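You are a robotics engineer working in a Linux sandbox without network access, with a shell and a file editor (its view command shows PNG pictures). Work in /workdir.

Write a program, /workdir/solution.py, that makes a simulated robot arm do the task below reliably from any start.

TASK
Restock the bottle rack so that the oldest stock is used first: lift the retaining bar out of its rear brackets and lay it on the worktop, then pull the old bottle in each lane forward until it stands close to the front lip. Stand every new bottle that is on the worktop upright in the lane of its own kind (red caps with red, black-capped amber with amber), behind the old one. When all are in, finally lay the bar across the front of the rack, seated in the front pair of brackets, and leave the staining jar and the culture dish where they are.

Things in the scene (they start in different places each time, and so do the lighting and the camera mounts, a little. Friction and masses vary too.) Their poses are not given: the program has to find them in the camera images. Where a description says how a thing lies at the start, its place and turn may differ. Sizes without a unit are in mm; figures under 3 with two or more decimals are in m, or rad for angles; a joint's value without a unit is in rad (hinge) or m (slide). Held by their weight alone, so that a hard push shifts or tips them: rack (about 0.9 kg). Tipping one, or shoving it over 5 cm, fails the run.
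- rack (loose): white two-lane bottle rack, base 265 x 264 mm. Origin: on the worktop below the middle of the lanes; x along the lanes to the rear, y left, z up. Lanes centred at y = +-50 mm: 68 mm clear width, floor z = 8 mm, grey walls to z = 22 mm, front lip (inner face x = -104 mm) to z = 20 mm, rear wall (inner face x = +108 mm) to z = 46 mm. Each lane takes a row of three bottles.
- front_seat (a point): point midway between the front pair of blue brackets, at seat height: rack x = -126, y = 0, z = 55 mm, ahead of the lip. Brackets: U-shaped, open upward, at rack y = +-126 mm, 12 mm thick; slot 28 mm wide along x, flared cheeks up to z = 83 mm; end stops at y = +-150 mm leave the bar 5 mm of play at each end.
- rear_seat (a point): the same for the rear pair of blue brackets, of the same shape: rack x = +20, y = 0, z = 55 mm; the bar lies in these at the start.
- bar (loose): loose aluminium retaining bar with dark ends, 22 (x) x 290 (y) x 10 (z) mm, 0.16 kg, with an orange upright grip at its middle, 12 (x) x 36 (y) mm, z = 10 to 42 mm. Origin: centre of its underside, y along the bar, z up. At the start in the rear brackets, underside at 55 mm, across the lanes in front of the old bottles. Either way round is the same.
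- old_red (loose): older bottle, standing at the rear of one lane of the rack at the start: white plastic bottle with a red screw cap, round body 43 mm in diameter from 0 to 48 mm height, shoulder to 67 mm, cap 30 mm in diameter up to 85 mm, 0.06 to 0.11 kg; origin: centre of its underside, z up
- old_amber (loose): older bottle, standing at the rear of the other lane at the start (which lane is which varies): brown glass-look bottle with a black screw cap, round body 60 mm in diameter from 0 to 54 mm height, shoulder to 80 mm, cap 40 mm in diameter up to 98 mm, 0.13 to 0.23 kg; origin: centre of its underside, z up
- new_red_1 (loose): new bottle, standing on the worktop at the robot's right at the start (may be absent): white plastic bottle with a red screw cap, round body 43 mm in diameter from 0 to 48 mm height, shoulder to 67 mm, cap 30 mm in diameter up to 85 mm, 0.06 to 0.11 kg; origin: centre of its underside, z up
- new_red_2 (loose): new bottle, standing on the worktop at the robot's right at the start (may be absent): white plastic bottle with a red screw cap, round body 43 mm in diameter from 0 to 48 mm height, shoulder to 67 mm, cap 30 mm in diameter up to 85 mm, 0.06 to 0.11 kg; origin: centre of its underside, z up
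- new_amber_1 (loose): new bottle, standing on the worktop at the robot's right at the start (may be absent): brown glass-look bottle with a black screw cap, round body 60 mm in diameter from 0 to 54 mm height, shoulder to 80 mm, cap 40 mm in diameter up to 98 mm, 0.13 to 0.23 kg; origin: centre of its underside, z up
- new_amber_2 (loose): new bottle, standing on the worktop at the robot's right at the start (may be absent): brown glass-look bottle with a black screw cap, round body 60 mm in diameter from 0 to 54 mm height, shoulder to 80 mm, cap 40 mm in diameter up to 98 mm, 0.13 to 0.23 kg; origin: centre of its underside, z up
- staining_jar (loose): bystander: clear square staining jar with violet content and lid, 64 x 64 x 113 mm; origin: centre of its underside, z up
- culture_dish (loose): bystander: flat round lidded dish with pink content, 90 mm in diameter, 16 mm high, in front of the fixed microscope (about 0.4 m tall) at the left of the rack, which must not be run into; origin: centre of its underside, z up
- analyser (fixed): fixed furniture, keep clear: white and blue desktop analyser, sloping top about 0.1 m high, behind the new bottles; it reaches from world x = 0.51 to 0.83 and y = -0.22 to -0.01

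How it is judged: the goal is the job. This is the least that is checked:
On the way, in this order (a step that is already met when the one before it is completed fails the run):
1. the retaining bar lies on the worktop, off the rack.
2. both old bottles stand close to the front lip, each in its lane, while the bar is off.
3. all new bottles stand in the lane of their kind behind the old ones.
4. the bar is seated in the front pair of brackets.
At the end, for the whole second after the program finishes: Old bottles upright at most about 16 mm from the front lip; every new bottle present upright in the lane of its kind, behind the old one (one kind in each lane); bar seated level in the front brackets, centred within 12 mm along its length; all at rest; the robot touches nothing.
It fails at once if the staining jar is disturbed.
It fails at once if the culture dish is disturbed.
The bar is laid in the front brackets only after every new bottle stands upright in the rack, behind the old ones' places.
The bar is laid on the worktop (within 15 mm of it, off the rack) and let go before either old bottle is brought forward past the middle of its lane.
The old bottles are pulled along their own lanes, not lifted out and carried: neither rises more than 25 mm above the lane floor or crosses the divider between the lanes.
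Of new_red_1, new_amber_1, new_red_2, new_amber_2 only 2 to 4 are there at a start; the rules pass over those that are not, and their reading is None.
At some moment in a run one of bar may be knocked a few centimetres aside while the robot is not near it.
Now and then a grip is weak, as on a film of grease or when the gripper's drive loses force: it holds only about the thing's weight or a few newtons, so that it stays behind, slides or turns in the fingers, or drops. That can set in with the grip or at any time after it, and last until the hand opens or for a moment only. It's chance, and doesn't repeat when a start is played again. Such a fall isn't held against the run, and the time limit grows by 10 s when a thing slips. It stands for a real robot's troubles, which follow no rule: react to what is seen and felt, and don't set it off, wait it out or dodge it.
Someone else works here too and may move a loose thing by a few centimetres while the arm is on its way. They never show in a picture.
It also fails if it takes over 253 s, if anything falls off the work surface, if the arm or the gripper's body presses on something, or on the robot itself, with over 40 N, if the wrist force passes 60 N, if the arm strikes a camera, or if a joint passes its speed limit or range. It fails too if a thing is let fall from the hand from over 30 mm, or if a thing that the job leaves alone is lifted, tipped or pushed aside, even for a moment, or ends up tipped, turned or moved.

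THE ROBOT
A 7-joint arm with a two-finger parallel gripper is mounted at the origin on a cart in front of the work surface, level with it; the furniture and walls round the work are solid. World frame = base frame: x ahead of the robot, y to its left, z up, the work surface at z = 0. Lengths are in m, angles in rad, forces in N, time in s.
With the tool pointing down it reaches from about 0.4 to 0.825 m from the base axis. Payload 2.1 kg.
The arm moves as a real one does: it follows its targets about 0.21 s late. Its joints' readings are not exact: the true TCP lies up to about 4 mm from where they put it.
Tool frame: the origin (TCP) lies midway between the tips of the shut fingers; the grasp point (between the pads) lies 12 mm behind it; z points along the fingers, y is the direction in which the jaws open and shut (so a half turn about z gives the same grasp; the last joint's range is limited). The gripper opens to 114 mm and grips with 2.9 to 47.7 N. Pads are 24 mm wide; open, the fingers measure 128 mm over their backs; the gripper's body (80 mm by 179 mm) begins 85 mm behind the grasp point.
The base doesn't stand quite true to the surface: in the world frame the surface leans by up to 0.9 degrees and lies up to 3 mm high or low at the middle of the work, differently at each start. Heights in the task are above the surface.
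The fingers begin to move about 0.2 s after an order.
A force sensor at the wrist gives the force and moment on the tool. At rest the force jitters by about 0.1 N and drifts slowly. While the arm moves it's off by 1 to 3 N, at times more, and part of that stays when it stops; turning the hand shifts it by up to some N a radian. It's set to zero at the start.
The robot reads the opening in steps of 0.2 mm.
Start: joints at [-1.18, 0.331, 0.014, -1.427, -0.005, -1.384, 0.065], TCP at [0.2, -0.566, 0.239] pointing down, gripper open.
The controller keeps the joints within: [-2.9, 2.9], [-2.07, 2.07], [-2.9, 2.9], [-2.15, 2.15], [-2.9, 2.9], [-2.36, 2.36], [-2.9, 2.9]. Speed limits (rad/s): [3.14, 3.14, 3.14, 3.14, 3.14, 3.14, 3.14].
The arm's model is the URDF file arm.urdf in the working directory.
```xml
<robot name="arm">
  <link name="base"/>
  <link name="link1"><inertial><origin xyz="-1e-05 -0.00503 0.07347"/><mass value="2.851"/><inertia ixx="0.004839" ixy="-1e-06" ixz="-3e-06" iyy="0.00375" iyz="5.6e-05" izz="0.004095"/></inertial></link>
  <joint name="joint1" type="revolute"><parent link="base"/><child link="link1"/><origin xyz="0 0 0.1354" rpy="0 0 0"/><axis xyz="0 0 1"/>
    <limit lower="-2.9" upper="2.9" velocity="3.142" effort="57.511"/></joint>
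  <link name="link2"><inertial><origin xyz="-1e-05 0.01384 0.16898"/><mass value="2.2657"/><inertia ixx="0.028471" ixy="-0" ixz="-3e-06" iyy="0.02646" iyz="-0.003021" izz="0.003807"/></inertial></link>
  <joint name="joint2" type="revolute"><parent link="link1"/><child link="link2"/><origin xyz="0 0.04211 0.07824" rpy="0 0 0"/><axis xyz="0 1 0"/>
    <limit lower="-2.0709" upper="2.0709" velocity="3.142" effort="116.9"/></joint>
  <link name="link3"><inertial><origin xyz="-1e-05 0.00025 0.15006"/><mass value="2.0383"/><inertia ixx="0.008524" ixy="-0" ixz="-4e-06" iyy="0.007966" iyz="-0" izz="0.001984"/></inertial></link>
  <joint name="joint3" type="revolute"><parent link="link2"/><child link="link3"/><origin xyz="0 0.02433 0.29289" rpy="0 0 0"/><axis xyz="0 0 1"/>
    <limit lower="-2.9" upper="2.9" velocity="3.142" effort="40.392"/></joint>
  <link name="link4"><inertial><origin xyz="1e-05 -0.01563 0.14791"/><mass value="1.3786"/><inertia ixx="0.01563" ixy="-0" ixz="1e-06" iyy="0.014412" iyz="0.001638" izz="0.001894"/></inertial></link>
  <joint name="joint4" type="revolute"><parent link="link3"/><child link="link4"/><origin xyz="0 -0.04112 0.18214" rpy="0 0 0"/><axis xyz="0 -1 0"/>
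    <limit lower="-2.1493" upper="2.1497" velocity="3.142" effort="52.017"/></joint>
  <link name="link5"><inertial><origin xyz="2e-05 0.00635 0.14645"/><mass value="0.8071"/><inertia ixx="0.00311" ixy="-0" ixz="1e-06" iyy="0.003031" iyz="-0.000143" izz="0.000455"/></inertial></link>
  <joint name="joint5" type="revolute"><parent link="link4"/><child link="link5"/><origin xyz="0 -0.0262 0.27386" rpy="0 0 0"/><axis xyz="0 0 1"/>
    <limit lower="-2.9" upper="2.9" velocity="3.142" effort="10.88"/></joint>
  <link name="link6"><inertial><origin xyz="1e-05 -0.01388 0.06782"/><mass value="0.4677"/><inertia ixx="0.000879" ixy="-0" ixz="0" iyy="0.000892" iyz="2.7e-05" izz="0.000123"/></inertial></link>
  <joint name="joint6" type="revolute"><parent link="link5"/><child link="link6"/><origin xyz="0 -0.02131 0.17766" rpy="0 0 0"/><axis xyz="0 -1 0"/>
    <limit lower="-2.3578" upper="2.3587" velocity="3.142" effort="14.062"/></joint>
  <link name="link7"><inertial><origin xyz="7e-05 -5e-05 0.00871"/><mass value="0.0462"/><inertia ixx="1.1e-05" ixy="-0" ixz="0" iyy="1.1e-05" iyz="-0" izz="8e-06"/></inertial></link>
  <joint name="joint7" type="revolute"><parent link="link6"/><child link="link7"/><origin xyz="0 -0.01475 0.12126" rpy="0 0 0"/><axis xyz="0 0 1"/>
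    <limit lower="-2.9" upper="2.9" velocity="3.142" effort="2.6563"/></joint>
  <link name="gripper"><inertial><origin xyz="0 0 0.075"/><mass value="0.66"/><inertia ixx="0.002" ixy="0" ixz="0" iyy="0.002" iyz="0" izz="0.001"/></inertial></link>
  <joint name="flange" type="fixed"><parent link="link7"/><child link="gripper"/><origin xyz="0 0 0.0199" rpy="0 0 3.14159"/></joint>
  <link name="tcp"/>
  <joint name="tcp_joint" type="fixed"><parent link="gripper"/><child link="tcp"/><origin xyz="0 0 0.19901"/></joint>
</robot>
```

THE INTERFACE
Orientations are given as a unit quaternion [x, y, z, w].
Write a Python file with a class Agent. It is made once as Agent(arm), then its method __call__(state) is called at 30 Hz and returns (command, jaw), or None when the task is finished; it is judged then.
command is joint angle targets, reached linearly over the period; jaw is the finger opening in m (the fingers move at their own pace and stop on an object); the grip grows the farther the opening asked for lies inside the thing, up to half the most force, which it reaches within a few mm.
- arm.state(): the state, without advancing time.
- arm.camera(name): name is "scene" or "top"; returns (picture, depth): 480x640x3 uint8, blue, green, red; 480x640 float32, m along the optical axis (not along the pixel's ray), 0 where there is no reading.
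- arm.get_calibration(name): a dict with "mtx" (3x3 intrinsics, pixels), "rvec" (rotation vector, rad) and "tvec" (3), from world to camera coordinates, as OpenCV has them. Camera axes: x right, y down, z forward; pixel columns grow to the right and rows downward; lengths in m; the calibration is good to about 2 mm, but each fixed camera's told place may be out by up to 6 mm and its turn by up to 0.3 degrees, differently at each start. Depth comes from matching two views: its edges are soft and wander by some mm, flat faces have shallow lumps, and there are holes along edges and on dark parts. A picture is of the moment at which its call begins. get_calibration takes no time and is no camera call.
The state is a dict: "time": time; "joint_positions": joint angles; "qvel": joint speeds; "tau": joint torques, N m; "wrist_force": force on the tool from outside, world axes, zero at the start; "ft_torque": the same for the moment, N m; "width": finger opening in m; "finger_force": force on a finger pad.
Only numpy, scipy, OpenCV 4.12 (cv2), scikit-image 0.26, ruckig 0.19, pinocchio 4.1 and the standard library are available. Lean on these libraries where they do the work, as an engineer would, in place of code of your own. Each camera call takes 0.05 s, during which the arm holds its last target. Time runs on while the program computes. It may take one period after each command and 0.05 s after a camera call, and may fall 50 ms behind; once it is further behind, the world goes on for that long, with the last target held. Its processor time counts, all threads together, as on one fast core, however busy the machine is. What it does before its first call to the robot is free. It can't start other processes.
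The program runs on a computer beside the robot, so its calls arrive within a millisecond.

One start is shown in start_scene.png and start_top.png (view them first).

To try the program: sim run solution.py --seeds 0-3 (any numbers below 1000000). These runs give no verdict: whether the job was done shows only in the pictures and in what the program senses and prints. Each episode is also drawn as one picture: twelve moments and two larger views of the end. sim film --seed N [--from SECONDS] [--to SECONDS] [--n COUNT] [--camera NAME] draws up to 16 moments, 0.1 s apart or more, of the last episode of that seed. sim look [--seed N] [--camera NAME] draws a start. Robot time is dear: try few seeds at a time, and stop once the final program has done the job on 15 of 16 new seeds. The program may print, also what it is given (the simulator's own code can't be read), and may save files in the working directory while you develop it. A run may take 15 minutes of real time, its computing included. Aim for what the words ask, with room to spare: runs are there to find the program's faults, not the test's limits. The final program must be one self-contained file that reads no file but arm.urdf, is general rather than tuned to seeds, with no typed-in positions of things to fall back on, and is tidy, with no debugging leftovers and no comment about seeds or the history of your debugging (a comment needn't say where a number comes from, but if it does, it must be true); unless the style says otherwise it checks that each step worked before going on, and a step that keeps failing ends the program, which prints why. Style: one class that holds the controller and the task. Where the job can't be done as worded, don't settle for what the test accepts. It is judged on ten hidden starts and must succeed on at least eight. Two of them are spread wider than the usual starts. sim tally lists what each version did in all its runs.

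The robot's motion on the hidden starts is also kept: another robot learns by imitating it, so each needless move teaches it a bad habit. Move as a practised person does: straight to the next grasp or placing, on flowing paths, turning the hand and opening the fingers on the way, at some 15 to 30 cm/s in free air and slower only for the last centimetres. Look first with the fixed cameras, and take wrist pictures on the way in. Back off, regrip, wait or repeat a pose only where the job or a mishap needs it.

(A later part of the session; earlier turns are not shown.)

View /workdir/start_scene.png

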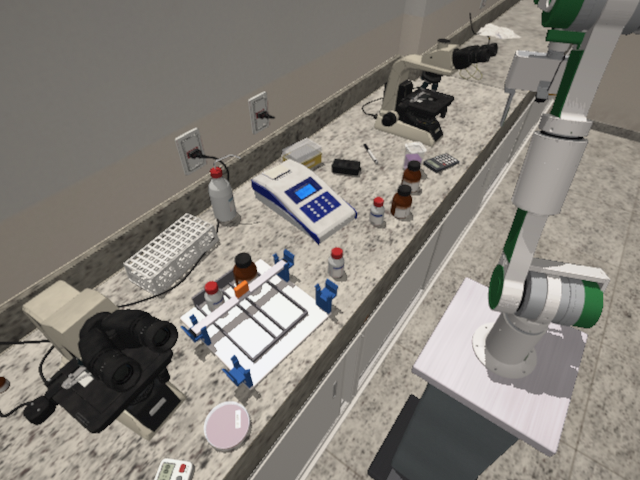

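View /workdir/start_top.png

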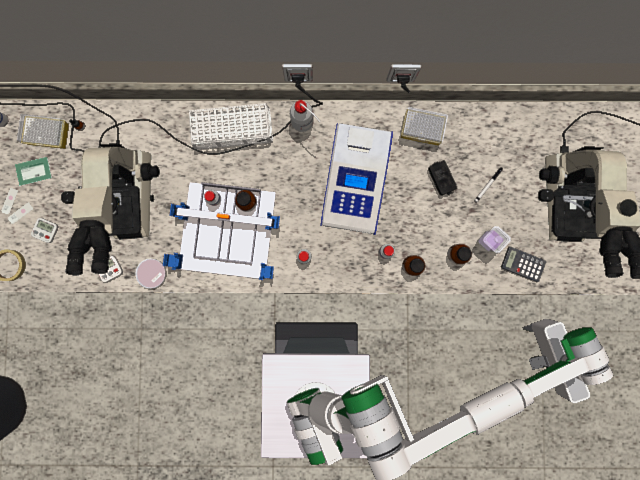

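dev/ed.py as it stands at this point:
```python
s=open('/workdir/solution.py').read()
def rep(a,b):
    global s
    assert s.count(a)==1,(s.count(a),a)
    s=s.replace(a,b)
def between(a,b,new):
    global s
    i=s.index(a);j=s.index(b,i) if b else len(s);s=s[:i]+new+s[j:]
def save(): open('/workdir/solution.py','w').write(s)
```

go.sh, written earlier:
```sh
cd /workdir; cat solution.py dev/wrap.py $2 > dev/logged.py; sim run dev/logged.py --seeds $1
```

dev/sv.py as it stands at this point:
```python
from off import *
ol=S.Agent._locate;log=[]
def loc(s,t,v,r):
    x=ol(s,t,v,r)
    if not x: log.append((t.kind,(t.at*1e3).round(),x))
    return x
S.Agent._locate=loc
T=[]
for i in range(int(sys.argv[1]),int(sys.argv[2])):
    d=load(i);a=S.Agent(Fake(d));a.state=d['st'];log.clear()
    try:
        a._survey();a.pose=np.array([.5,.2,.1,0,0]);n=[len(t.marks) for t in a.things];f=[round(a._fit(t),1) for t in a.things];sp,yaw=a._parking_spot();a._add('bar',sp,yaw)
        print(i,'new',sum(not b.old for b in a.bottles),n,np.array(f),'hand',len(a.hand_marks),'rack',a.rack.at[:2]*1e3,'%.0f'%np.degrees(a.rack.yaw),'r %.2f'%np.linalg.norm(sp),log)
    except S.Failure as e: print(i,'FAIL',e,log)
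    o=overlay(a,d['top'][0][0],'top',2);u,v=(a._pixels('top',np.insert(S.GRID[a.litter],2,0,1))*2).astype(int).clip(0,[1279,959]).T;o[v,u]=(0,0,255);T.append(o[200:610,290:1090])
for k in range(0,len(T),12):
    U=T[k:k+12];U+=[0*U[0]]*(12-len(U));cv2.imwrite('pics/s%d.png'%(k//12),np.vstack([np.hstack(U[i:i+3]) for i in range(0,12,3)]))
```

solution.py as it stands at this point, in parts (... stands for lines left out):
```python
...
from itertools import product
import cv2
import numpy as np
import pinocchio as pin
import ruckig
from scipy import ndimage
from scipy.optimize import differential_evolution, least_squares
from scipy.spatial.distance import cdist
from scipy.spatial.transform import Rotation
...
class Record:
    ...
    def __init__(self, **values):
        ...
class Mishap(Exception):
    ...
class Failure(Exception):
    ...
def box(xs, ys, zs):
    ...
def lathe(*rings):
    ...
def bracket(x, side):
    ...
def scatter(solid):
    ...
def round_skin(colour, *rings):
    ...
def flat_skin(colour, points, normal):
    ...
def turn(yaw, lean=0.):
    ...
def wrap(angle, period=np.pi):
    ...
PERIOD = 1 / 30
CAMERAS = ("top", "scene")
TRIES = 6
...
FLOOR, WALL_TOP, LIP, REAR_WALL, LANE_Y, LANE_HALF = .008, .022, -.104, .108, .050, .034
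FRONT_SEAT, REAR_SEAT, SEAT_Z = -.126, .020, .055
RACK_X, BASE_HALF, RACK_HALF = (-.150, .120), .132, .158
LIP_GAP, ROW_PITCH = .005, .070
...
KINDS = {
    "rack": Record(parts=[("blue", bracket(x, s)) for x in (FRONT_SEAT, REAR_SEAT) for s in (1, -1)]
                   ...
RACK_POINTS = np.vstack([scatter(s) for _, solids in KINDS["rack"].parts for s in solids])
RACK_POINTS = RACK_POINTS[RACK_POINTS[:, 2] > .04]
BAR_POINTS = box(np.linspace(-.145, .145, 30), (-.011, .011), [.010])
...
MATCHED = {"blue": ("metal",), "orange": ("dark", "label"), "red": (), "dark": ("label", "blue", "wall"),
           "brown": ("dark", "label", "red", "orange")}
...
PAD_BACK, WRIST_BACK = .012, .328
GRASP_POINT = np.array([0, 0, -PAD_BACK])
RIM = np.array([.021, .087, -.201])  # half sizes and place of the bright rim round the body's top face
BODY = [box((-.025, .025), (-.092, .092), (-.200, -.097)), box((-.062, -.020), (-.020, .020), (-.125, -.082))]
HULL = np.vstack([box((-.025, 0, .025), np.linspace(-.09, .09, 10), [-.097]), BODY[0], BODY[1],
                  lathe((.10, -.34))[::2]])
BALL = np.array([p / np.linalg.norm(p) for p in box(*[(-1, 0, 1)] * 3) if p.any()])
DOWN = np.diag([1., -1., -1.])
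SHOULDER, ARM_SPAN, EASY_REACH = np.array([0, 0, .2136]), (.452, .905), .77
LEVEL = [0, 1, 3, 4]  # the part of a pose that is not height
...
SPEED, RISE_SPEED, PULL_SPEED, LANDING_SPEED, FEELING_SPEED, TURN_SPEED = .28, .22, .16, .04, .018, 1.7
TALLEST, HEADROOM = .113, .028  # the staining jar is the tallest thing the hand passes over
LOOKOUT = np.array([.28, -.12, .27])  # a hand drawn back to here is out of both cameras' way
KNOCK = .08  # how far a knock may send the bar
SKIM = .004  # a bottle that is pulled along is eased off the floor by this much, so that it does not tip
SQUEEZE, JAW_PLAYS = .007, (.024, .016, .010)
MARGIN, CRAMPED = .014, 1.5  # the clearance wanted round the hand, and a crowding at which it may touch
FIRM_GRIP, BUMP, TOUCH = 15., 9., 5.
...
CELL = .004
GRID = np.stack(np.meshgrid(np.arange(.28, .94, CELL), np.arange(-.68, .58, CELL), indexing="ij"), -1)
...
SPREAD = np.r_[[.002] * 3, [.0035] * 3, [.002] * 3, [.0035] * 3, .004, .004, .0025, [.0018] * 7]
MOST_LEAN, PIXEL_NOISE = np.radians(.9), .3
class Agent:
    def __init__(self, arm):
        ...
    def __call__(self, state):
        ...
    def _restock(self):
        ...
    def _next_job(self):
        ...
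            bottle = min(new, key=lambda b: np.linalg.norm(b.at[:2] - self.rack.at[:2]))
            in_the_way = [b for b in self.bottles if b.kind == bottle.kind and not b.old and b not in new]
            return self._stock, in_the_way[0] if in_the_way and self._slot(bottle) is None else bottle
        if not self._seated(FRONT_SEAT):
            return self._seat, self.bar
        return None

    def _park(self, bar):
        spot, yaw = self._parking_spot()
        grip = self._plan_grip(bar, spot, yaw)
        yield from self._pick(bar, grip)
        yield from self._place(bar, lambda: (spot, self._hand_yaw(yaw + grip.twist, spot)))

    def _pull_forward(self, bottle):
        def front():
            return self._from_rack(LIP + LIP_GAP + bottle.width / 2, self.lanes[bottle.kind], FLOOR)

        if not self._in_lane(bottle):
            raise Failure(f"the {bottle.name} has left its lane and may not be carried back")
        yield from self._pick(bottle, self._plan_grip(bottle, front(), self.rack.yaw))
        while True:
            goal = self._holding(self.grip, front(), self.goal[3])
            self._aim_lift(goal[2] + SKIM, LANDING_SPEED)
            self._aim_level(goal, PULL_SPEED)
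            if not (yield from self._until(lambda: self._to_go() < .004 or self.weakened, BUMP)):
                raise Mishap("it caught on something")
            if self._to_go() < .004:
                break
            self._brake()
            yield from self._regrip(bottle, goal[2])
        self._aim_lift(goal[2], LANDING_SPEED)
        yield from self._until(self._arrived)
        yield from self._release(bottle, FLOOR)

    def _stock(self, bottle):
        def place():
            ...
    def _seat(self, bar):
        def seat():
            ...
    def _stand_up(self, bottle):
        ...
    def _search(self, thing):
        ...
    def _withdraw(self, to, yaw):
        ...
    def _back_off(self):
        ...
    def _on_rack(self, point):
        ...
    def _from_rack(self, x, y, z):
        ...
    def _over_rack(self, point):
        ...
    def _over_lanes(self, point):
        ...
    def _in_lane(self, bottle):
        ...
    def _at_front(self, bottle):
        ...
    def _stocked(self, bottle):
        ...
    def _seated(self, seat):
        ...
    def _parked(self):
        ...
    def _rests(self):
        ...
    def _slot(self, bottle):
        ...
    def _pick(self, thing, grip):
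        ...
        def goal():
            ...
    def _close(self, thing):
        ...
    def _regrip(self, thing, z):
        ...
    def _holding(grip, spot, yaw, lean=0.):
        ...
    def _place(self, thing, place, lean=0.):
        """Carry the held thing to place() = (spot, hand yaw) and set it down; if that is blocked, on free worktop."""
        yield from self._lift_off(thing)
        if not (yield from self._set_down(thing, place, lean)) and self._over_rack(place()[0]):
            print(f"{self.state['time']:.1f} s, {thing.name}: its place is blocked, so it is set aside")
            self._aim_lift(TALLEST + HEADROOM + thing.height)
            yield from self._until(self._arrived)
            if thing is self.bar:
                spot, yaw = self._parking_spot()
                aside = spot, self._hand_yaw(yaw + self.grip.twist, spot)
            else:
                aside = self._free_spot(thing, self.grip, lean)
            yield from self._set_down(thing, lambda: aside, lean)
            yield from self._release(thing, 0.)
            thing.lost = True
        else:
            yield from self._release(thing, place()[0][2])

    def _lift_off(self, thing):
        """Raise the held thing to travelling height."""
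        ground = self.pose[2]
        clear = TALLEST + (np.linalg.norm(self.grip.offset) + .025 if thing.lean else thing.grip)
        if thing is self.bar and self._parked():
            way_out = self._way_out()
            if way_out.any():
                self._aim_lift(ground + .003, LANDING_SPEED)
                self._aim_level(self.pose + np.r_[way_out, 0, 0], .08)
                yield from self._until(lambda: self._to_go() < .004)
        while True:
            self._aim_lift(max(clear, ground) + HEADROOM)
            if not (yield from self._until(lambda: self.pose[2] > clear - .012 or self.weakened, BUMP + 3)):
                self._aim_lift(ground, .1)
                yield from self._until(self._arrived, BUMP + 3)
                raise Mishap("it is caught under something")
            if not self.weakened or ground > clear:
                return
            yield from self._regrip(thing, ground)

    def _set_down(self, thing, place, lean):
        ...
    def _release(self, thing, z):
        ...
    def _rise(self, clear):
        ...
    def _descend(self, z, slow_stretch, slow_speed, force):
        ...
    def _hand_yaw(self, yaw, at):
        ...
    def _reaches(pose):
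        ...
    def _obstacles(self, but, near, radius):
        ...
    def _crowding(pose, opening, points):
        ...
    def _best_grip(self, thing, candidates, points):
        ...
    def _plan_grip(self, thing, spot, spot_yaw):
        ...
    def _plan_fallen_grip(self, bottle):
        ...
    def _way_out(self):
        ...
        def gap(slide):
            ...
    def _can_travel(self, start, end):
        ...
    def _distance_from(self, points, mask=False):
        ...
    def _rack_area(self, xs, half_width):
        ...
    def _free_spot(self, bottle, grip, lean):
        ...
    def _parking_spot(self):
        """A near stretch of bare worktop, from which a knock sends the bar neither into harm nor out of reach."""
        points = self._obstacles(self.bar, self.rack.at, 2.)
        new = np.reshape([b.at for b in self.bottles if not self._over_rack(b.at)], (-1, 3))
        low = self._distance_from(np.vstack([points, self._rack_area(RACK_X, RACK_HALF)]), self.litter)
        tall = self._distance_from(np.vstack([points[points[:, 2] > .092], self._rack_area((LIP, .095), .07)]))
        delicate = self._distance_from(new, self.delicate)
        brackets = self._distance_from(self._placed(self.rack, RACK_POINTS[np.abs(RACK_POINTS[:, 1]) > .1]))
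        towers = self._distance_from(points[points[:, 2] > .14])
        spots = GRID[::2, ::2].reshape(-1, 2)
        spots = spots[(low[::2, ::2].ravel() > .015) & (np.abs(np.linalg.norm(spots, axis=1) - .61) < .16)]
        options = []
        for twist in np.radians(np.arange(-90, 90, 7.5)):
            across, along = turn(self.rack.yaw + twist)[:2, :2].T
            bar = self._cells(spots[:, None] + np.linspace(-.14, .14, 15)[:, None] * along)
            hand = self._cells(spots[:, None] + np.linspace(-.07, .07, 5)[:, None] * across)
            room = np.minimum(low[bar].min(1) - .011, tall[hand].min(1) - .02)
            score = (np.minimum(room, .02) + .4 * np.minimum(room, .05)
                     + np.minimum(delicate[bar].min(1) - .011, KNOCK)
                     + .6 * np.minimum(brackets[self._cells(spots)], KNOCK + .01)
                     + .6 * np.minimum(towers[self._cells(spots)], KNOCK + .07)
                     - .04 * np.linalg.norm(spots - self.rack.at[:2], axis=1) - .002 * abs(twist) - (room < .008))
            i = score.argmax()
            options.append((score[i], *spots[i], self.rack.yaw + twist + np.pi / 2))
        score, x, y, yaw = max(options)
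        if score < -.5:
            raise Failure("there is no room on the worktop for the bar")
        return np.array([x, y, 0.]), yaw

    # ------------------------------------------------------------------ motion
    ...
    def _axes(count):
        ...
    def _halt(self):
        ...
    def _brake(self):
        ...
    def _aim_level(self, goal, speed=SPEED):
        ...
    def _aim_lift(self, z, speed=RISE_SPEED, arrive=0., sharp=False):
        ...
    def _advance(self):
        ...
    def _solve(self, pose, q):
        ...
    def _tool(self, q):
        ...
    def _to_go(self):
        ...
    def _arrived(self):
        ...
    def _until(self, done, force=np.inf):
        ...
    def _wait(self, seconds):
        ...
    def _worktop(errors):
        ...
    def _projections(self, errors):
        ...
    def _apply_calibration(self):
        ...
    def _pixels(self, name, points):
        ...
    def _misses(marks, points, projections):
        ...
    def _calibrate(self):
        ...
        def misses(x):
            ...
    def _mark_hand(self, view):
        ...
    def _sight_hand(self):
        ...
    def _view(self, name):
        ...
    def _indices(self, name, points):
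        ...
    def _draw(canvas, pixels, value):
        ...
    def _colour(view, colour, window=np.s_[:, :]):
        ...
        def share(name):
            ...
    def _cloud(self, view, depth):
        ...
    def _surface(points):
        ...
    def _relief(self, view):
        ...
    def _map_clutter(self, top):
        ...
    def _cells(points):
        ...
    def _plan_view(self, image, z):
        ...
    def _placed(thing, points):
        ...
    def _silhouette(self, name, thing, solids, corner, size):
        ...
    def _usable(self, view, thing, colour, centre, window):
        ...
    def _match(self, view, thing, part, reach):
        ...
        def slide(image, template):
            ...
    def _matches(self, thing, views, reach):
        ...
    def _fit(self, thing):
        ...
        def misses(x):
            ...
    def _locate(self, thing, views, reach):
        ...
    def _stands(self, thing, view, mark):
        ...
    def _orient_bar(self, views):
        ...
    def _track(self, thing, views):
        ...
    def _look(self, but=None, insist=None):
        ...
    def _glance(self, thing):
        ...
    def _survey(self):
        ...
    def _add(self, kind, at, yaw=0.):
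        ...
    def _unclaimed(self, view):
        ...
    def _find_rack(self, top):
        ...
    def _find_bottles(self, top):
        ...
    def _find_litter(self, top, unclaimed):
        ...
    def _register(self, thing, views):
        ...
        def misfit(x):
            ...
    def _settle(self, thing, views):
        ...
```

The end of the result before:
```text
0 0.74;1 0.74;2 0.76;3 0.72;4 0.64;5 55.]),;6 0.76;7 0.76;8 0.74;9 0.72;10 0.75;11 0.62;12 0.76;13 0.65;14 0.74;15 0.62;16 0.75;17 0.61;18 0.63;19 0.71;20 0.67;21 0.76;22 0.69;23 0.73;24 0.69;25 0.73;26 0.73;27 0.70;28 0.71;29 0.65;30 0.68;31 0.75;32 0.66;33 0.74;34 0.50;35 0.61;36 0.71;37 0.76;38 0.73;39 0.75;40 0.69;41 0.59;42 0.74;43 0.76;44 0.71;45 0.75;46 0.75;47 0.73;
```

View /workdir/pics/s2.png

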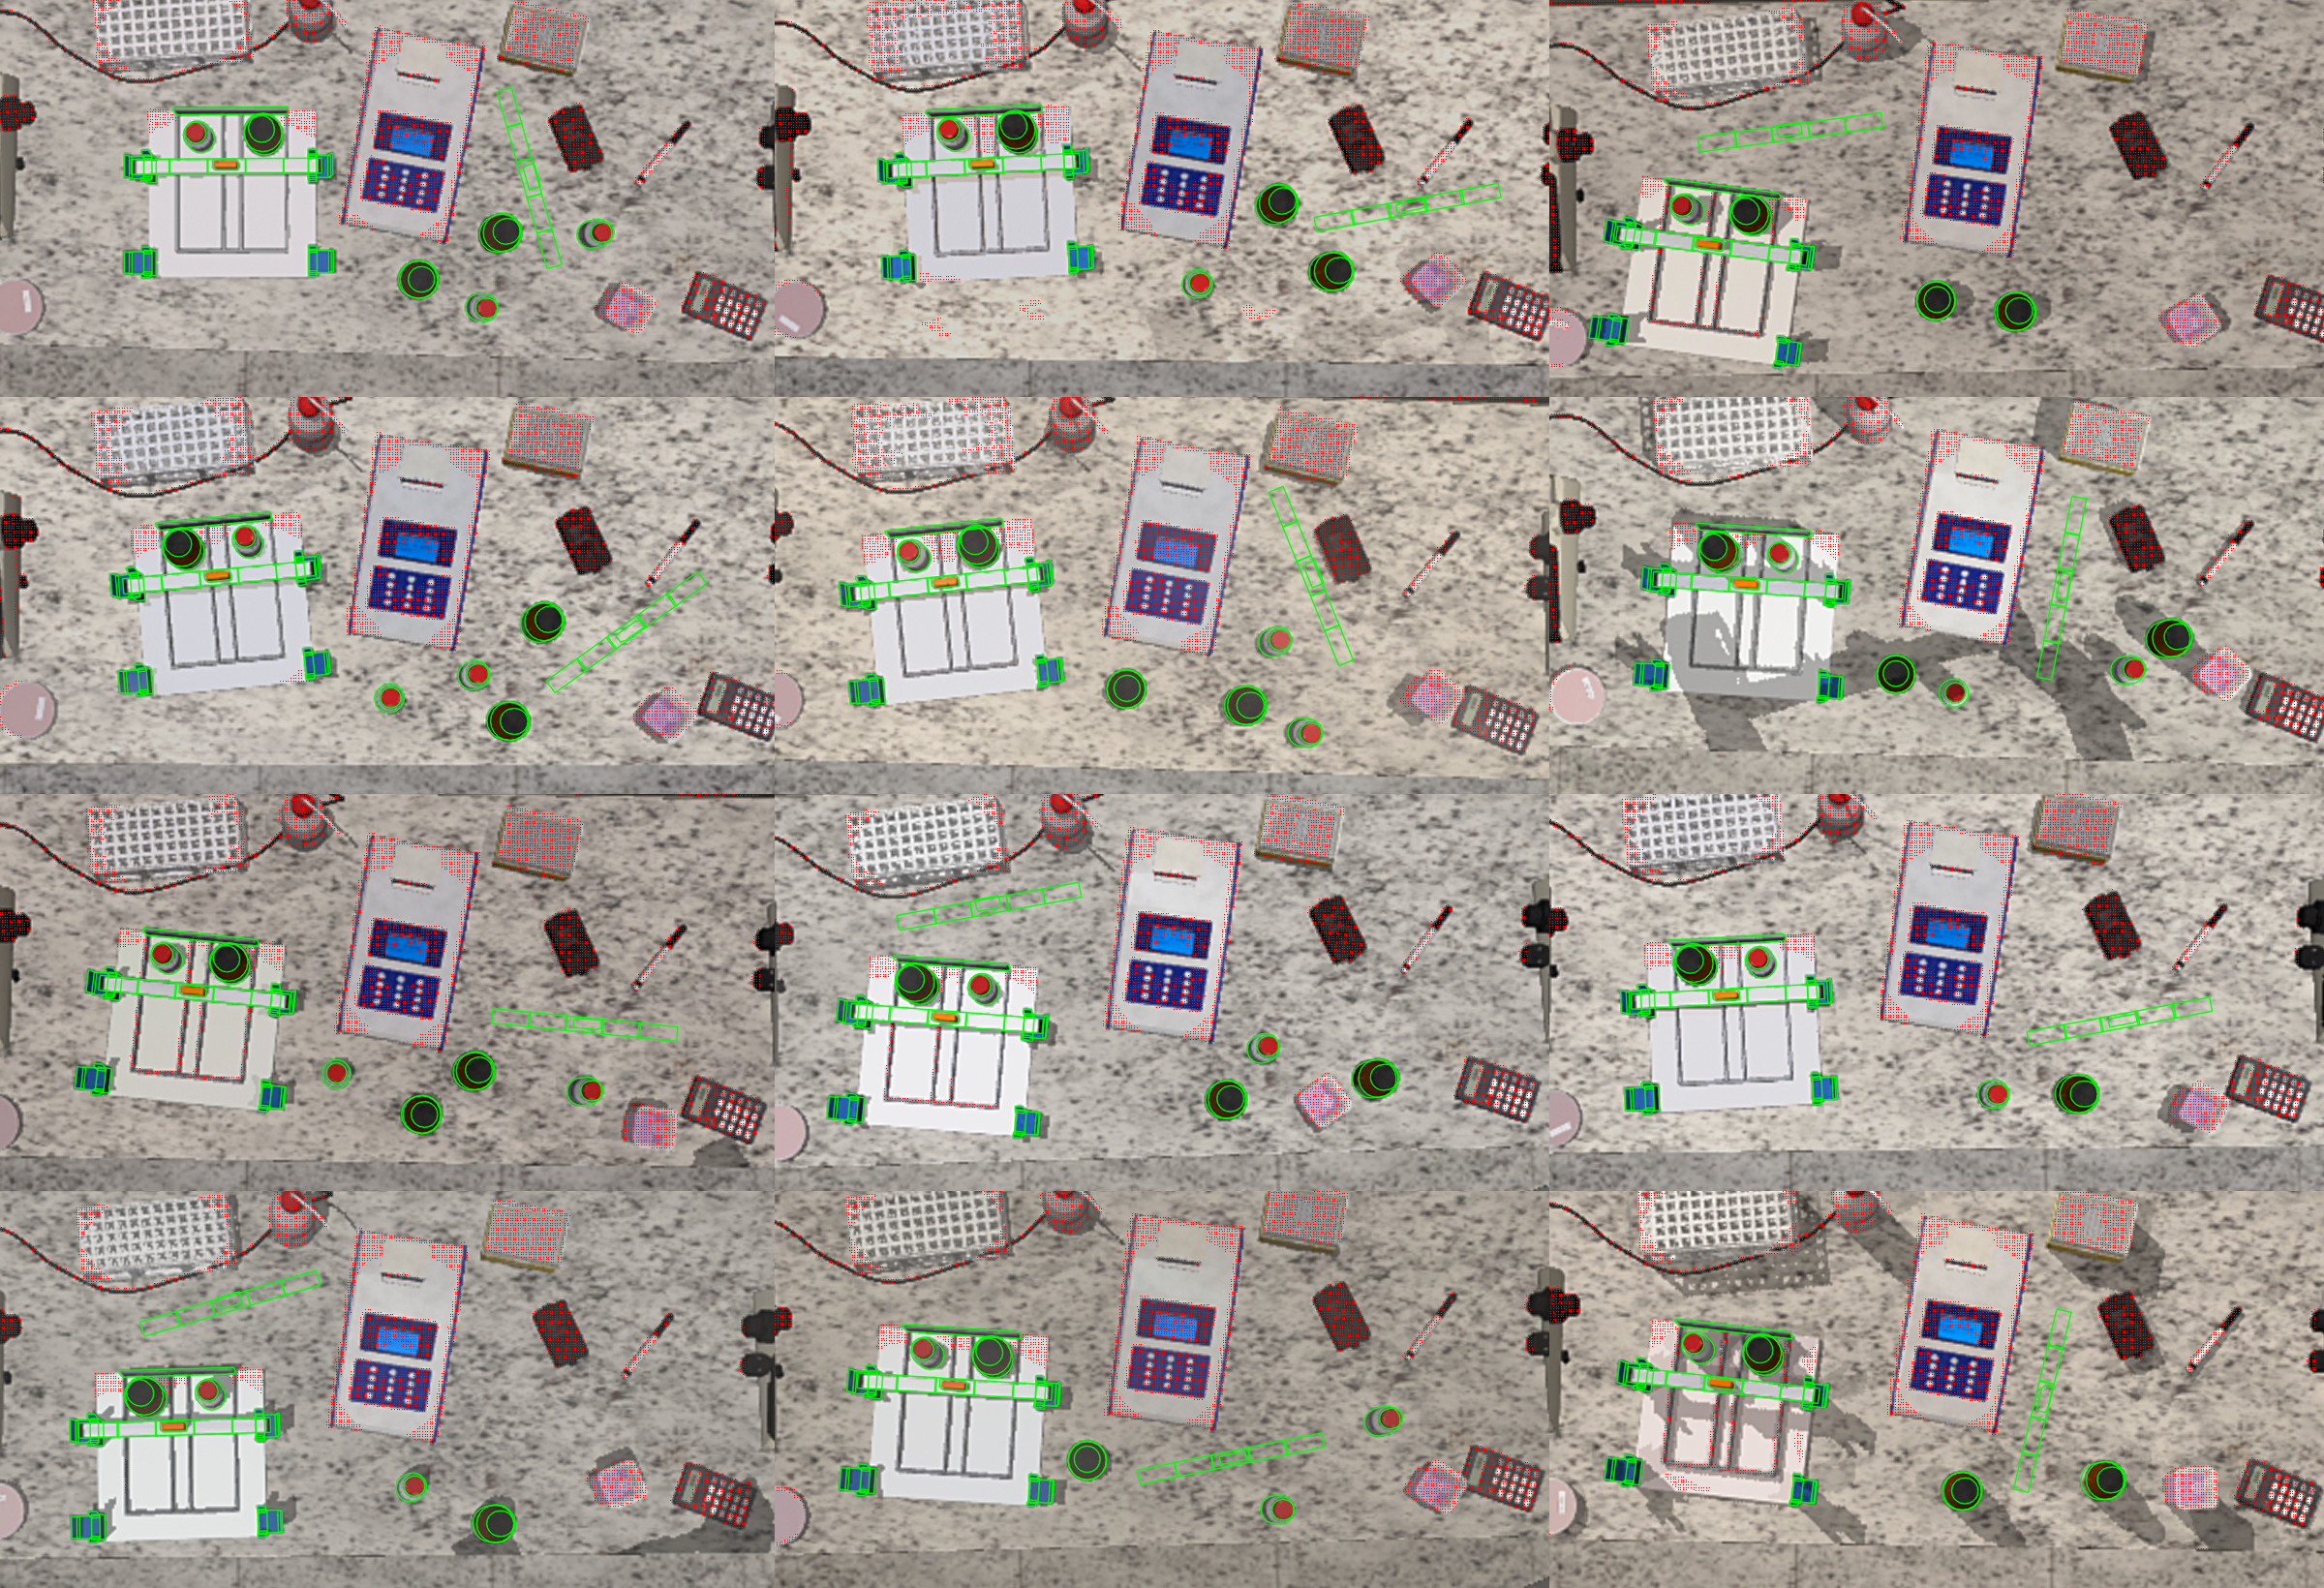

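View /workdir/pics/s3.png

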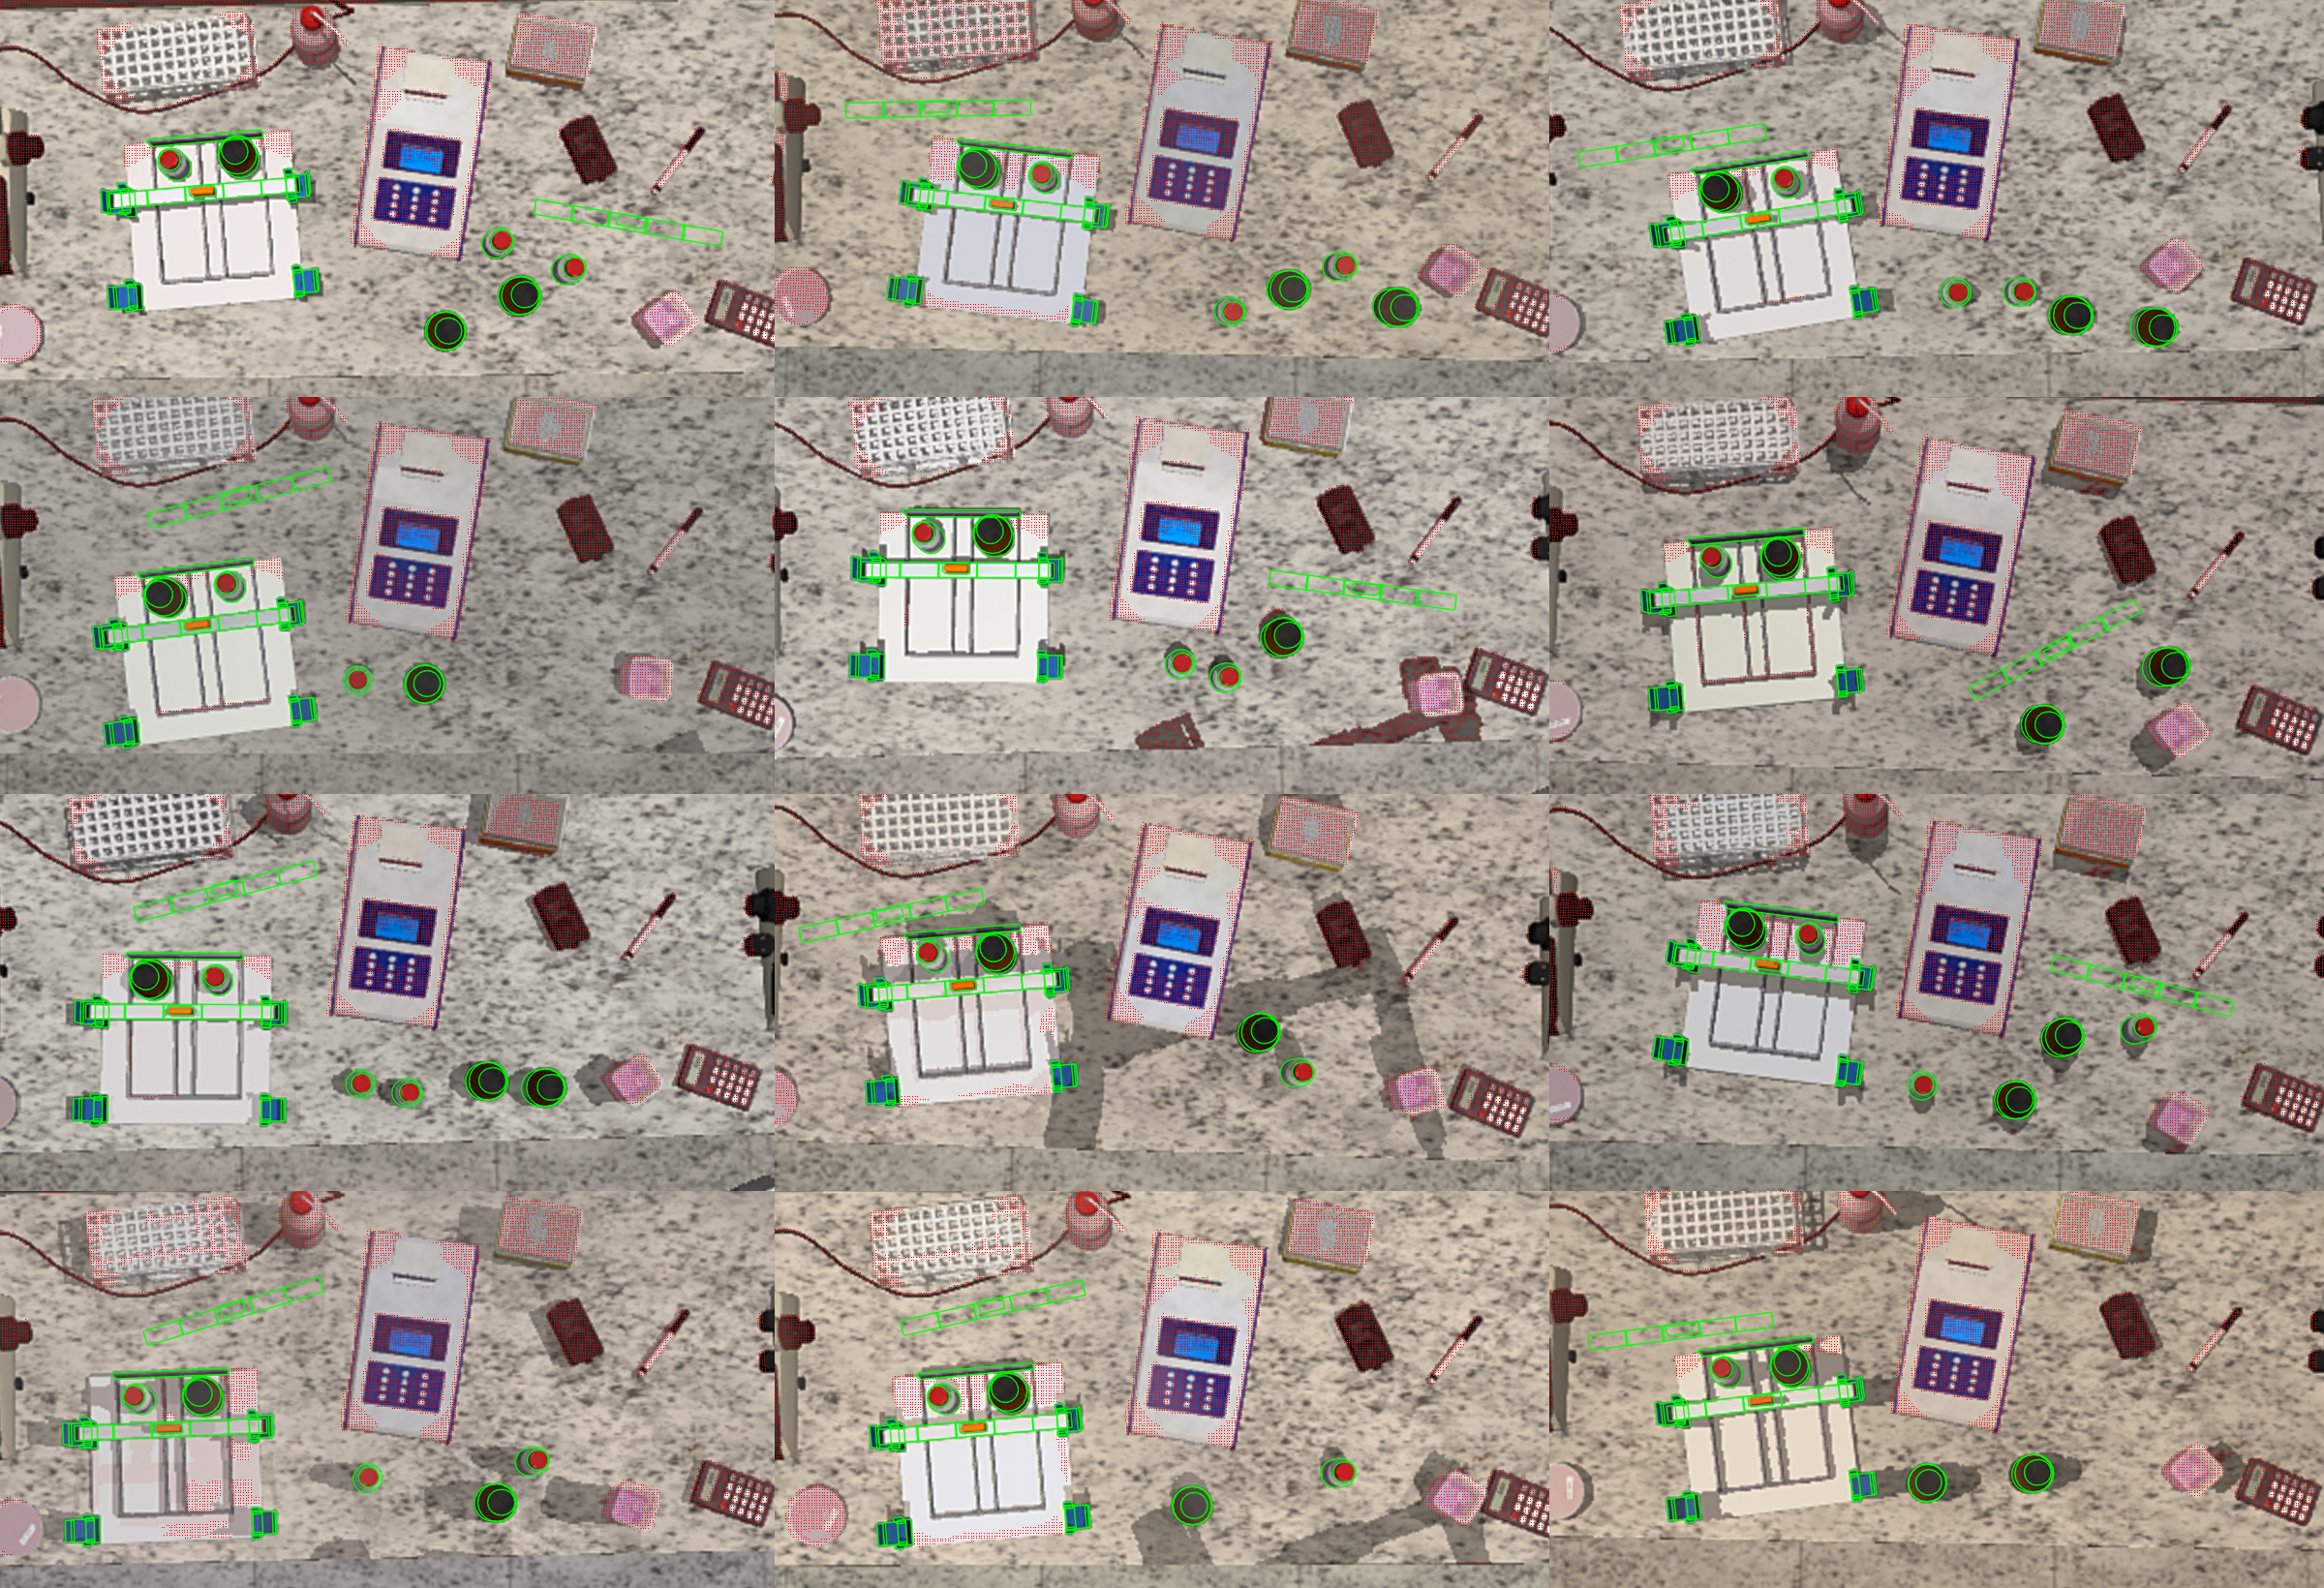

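```bash
cd /workdir/dev; python3 - <<'E'
from ed import *
between('''    def _park(self, bar):''','''    def _pull_forward''','''    def _park(self, bar):
        yield from self._pick(bar, self._plan_grip(bar, bar.at, bar.yaw))
        spot = self._parking_spot()
        yield from self._place(bar, lambda: spot)

''')
between('''        yield from self._lift_off(thing)
        if not (yield from self._set_down''','''    def _lift_off''','''        yield from self._lift_off(thing)
        if (yield from self._set_down(thing, place, lean)):
            yield from self._release(thing, place()[0][2])
            return
        print(f"{self.state['time']:.1f} s, {thing.name}: its place is blocked, so it is set aside")
        self._aim_lift(TALLEST + HEADROOM + thing.height)
        yield from self._until(self._arrived)
        self._look(but=thing)
        aside = self._parking_spot() if thing is self.bar else self._free_spot(thing, self.grip, lean)
        if not (yield from self._set_down(thing, lambda: aside, lean)):
            raise Failure(f"the {thing.name} cannot be set down")
        yield from self._release(thing, 0.)
        thing.lost = True

''')
rep('''        return np.array([x, y, 0.]), yaw

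    # ------------------------------------------------------------------ motion''','''        return np.array([x, y, 0.]), self._hand_yaw(yaw + self.grip.twist, (x, y))

    # ------------------------------------------------------------------ motion''')
rep('''"""A near stretch of bare worktop, from which a knock sends the bar neither into harm nor out of reach."""''','''"""A bare place and a hand yaw for the held bar, from which a knock sends it least into harm's way."""''')
save()
E
cd ..; sed -i 's/sp,yaw=a._parking_spot()/a.grip=S.Record(twist=0);sp,yaw=a._parking_spot()/' dev/sv.py dev/off.py; python3 dev/off.py | grep "^[0-9]" | cut -c1-20; bash dev/go.sh 17,20-22
```

```text
0 t 0.63 0.23 hand 1
1 t 0.73 0.23 hand 1
2 t 0.63 0.21 hand 1
3 t 0.58 0.21 hand 1
4 t 0.57 0.21 hand 1
5 t 0.56 0.20 hand 1
6 t 0.55 0.20 hand 1
7 t 0.71 0.19 hand 1
8 t 0.51 0.18 hand 1
9 t 0.53 0.19 hand 1
10 t 0.52 0.17 hand 
11 t 0.61 0.22 hand 
seed 17: ran (46.6 s, 0.78 s of it while the program computed)
  peaks (forces smoothed over 0.04 s; joint_speed as a share of its limit): {'wrist_N': 4.09, 'joint_speed': 0.44}; upsets: ['bar knocked at 19.4 s']
  printed:
    Done: the rack is restocked and the bar is seated in front.
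    /workdir/data/run_13842.pkl
       bar [-125.7    2.9   55. ] True 
       new red bottle [-9.2 51.9  8. ] True 
       old red bottle [-77.7  51.    8. ] True 
       new amber bottle [ -0.8 -48.8   8. ] True 
       old amber bottle [-70.1 -49.5   8. ] True 
seed 20: ran (53.36 s, 0.94 s of it while the program computed)
  peaks (forces smoothed over 0.04 s; joint_speed as a share of its limit): {'wrist_N': 4.67, 'joint_speed': 0.49}; upsets: ['new_red_1 was moved 26 mm at 1.4 s']
  printed:
    Done: the rack is restocked and the bar is seated in front.
    /workdir/data/run_26226.pkl
       bar [-126.2    1.3   55. ] True 
       new red bottle [ 59.1 -48.2   8. ] True 
       new red bottle [ -8.1 -47.1   8. ] True 
       old red bottle [-77.2 -47.5   8. ] True 
       new amber bottle [-1.3 52.   8. ] True 
       old amber bottle [-69.2  51.    8. ] True 
seed 21: ran (62.62 s, 1.4 s of it while the program computed)
  peaks (forces smoothed over 0.04 s; joint_speed as a share of its limit): {'wrist_N': 4.51, 'joint_speed': 0.46}; upsets: ['bar knocked at 32.6 s']
  printed:
    Done: the rack is restocked and the bar is seated in front.
    /workdir/data/run_68999.pkl
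       bar [-127.3    1.5   55. ] True 
       new red bottle [ -8.9 -47.5   8. ] True 
       new red bottle [ 58.7 -47.5   8. ] True 
       old red bottle [-77.6 -48.3   8. ] True 
       new amber bottle [-2.  52.1  8. ] True 
       new amber bottle [62.9 52.6  8. ] True 
       old amber bottle [-70.1  51.1   8. ] True 
seed 22: ran (60.48 s, 1.43 s of it while the program computed)
  peaks (forces smoothed over 0.04 s; joint_speed as a share of its limit): {'wrist_N': 4.5, 'joint_speed': 0.55}
  printed:
    Done: the rack is restocked and the bar is seated in front.
    /workdir/data/run_18871.pkl
       bar [-125.8    0.1   55. ] True 
       new red bottle [-8.1 51.   8. ] True 
       new red bottle [59.6 52.4  8. ] True 
       old red bottle [-77.1  51.2   8. ] True 
       new amber bottle [ 66.7 -47.3   8. ] True 
       new amber bottle [ -1.7 -47.3   8. ] True 
       old amber bottle [-70.1 -47.6   8. ] True 
seed 17 drawn, picture: /workdir/pics/film_79_17.png
seed 20 drawn, picture: /workdir/pics/film_79_20.png
seed 21 drawn, picture: /workdir/pics/film_79_21.png
seed 22 drawn, picture: /workdir/pics/film_79_22.png
4 run
```

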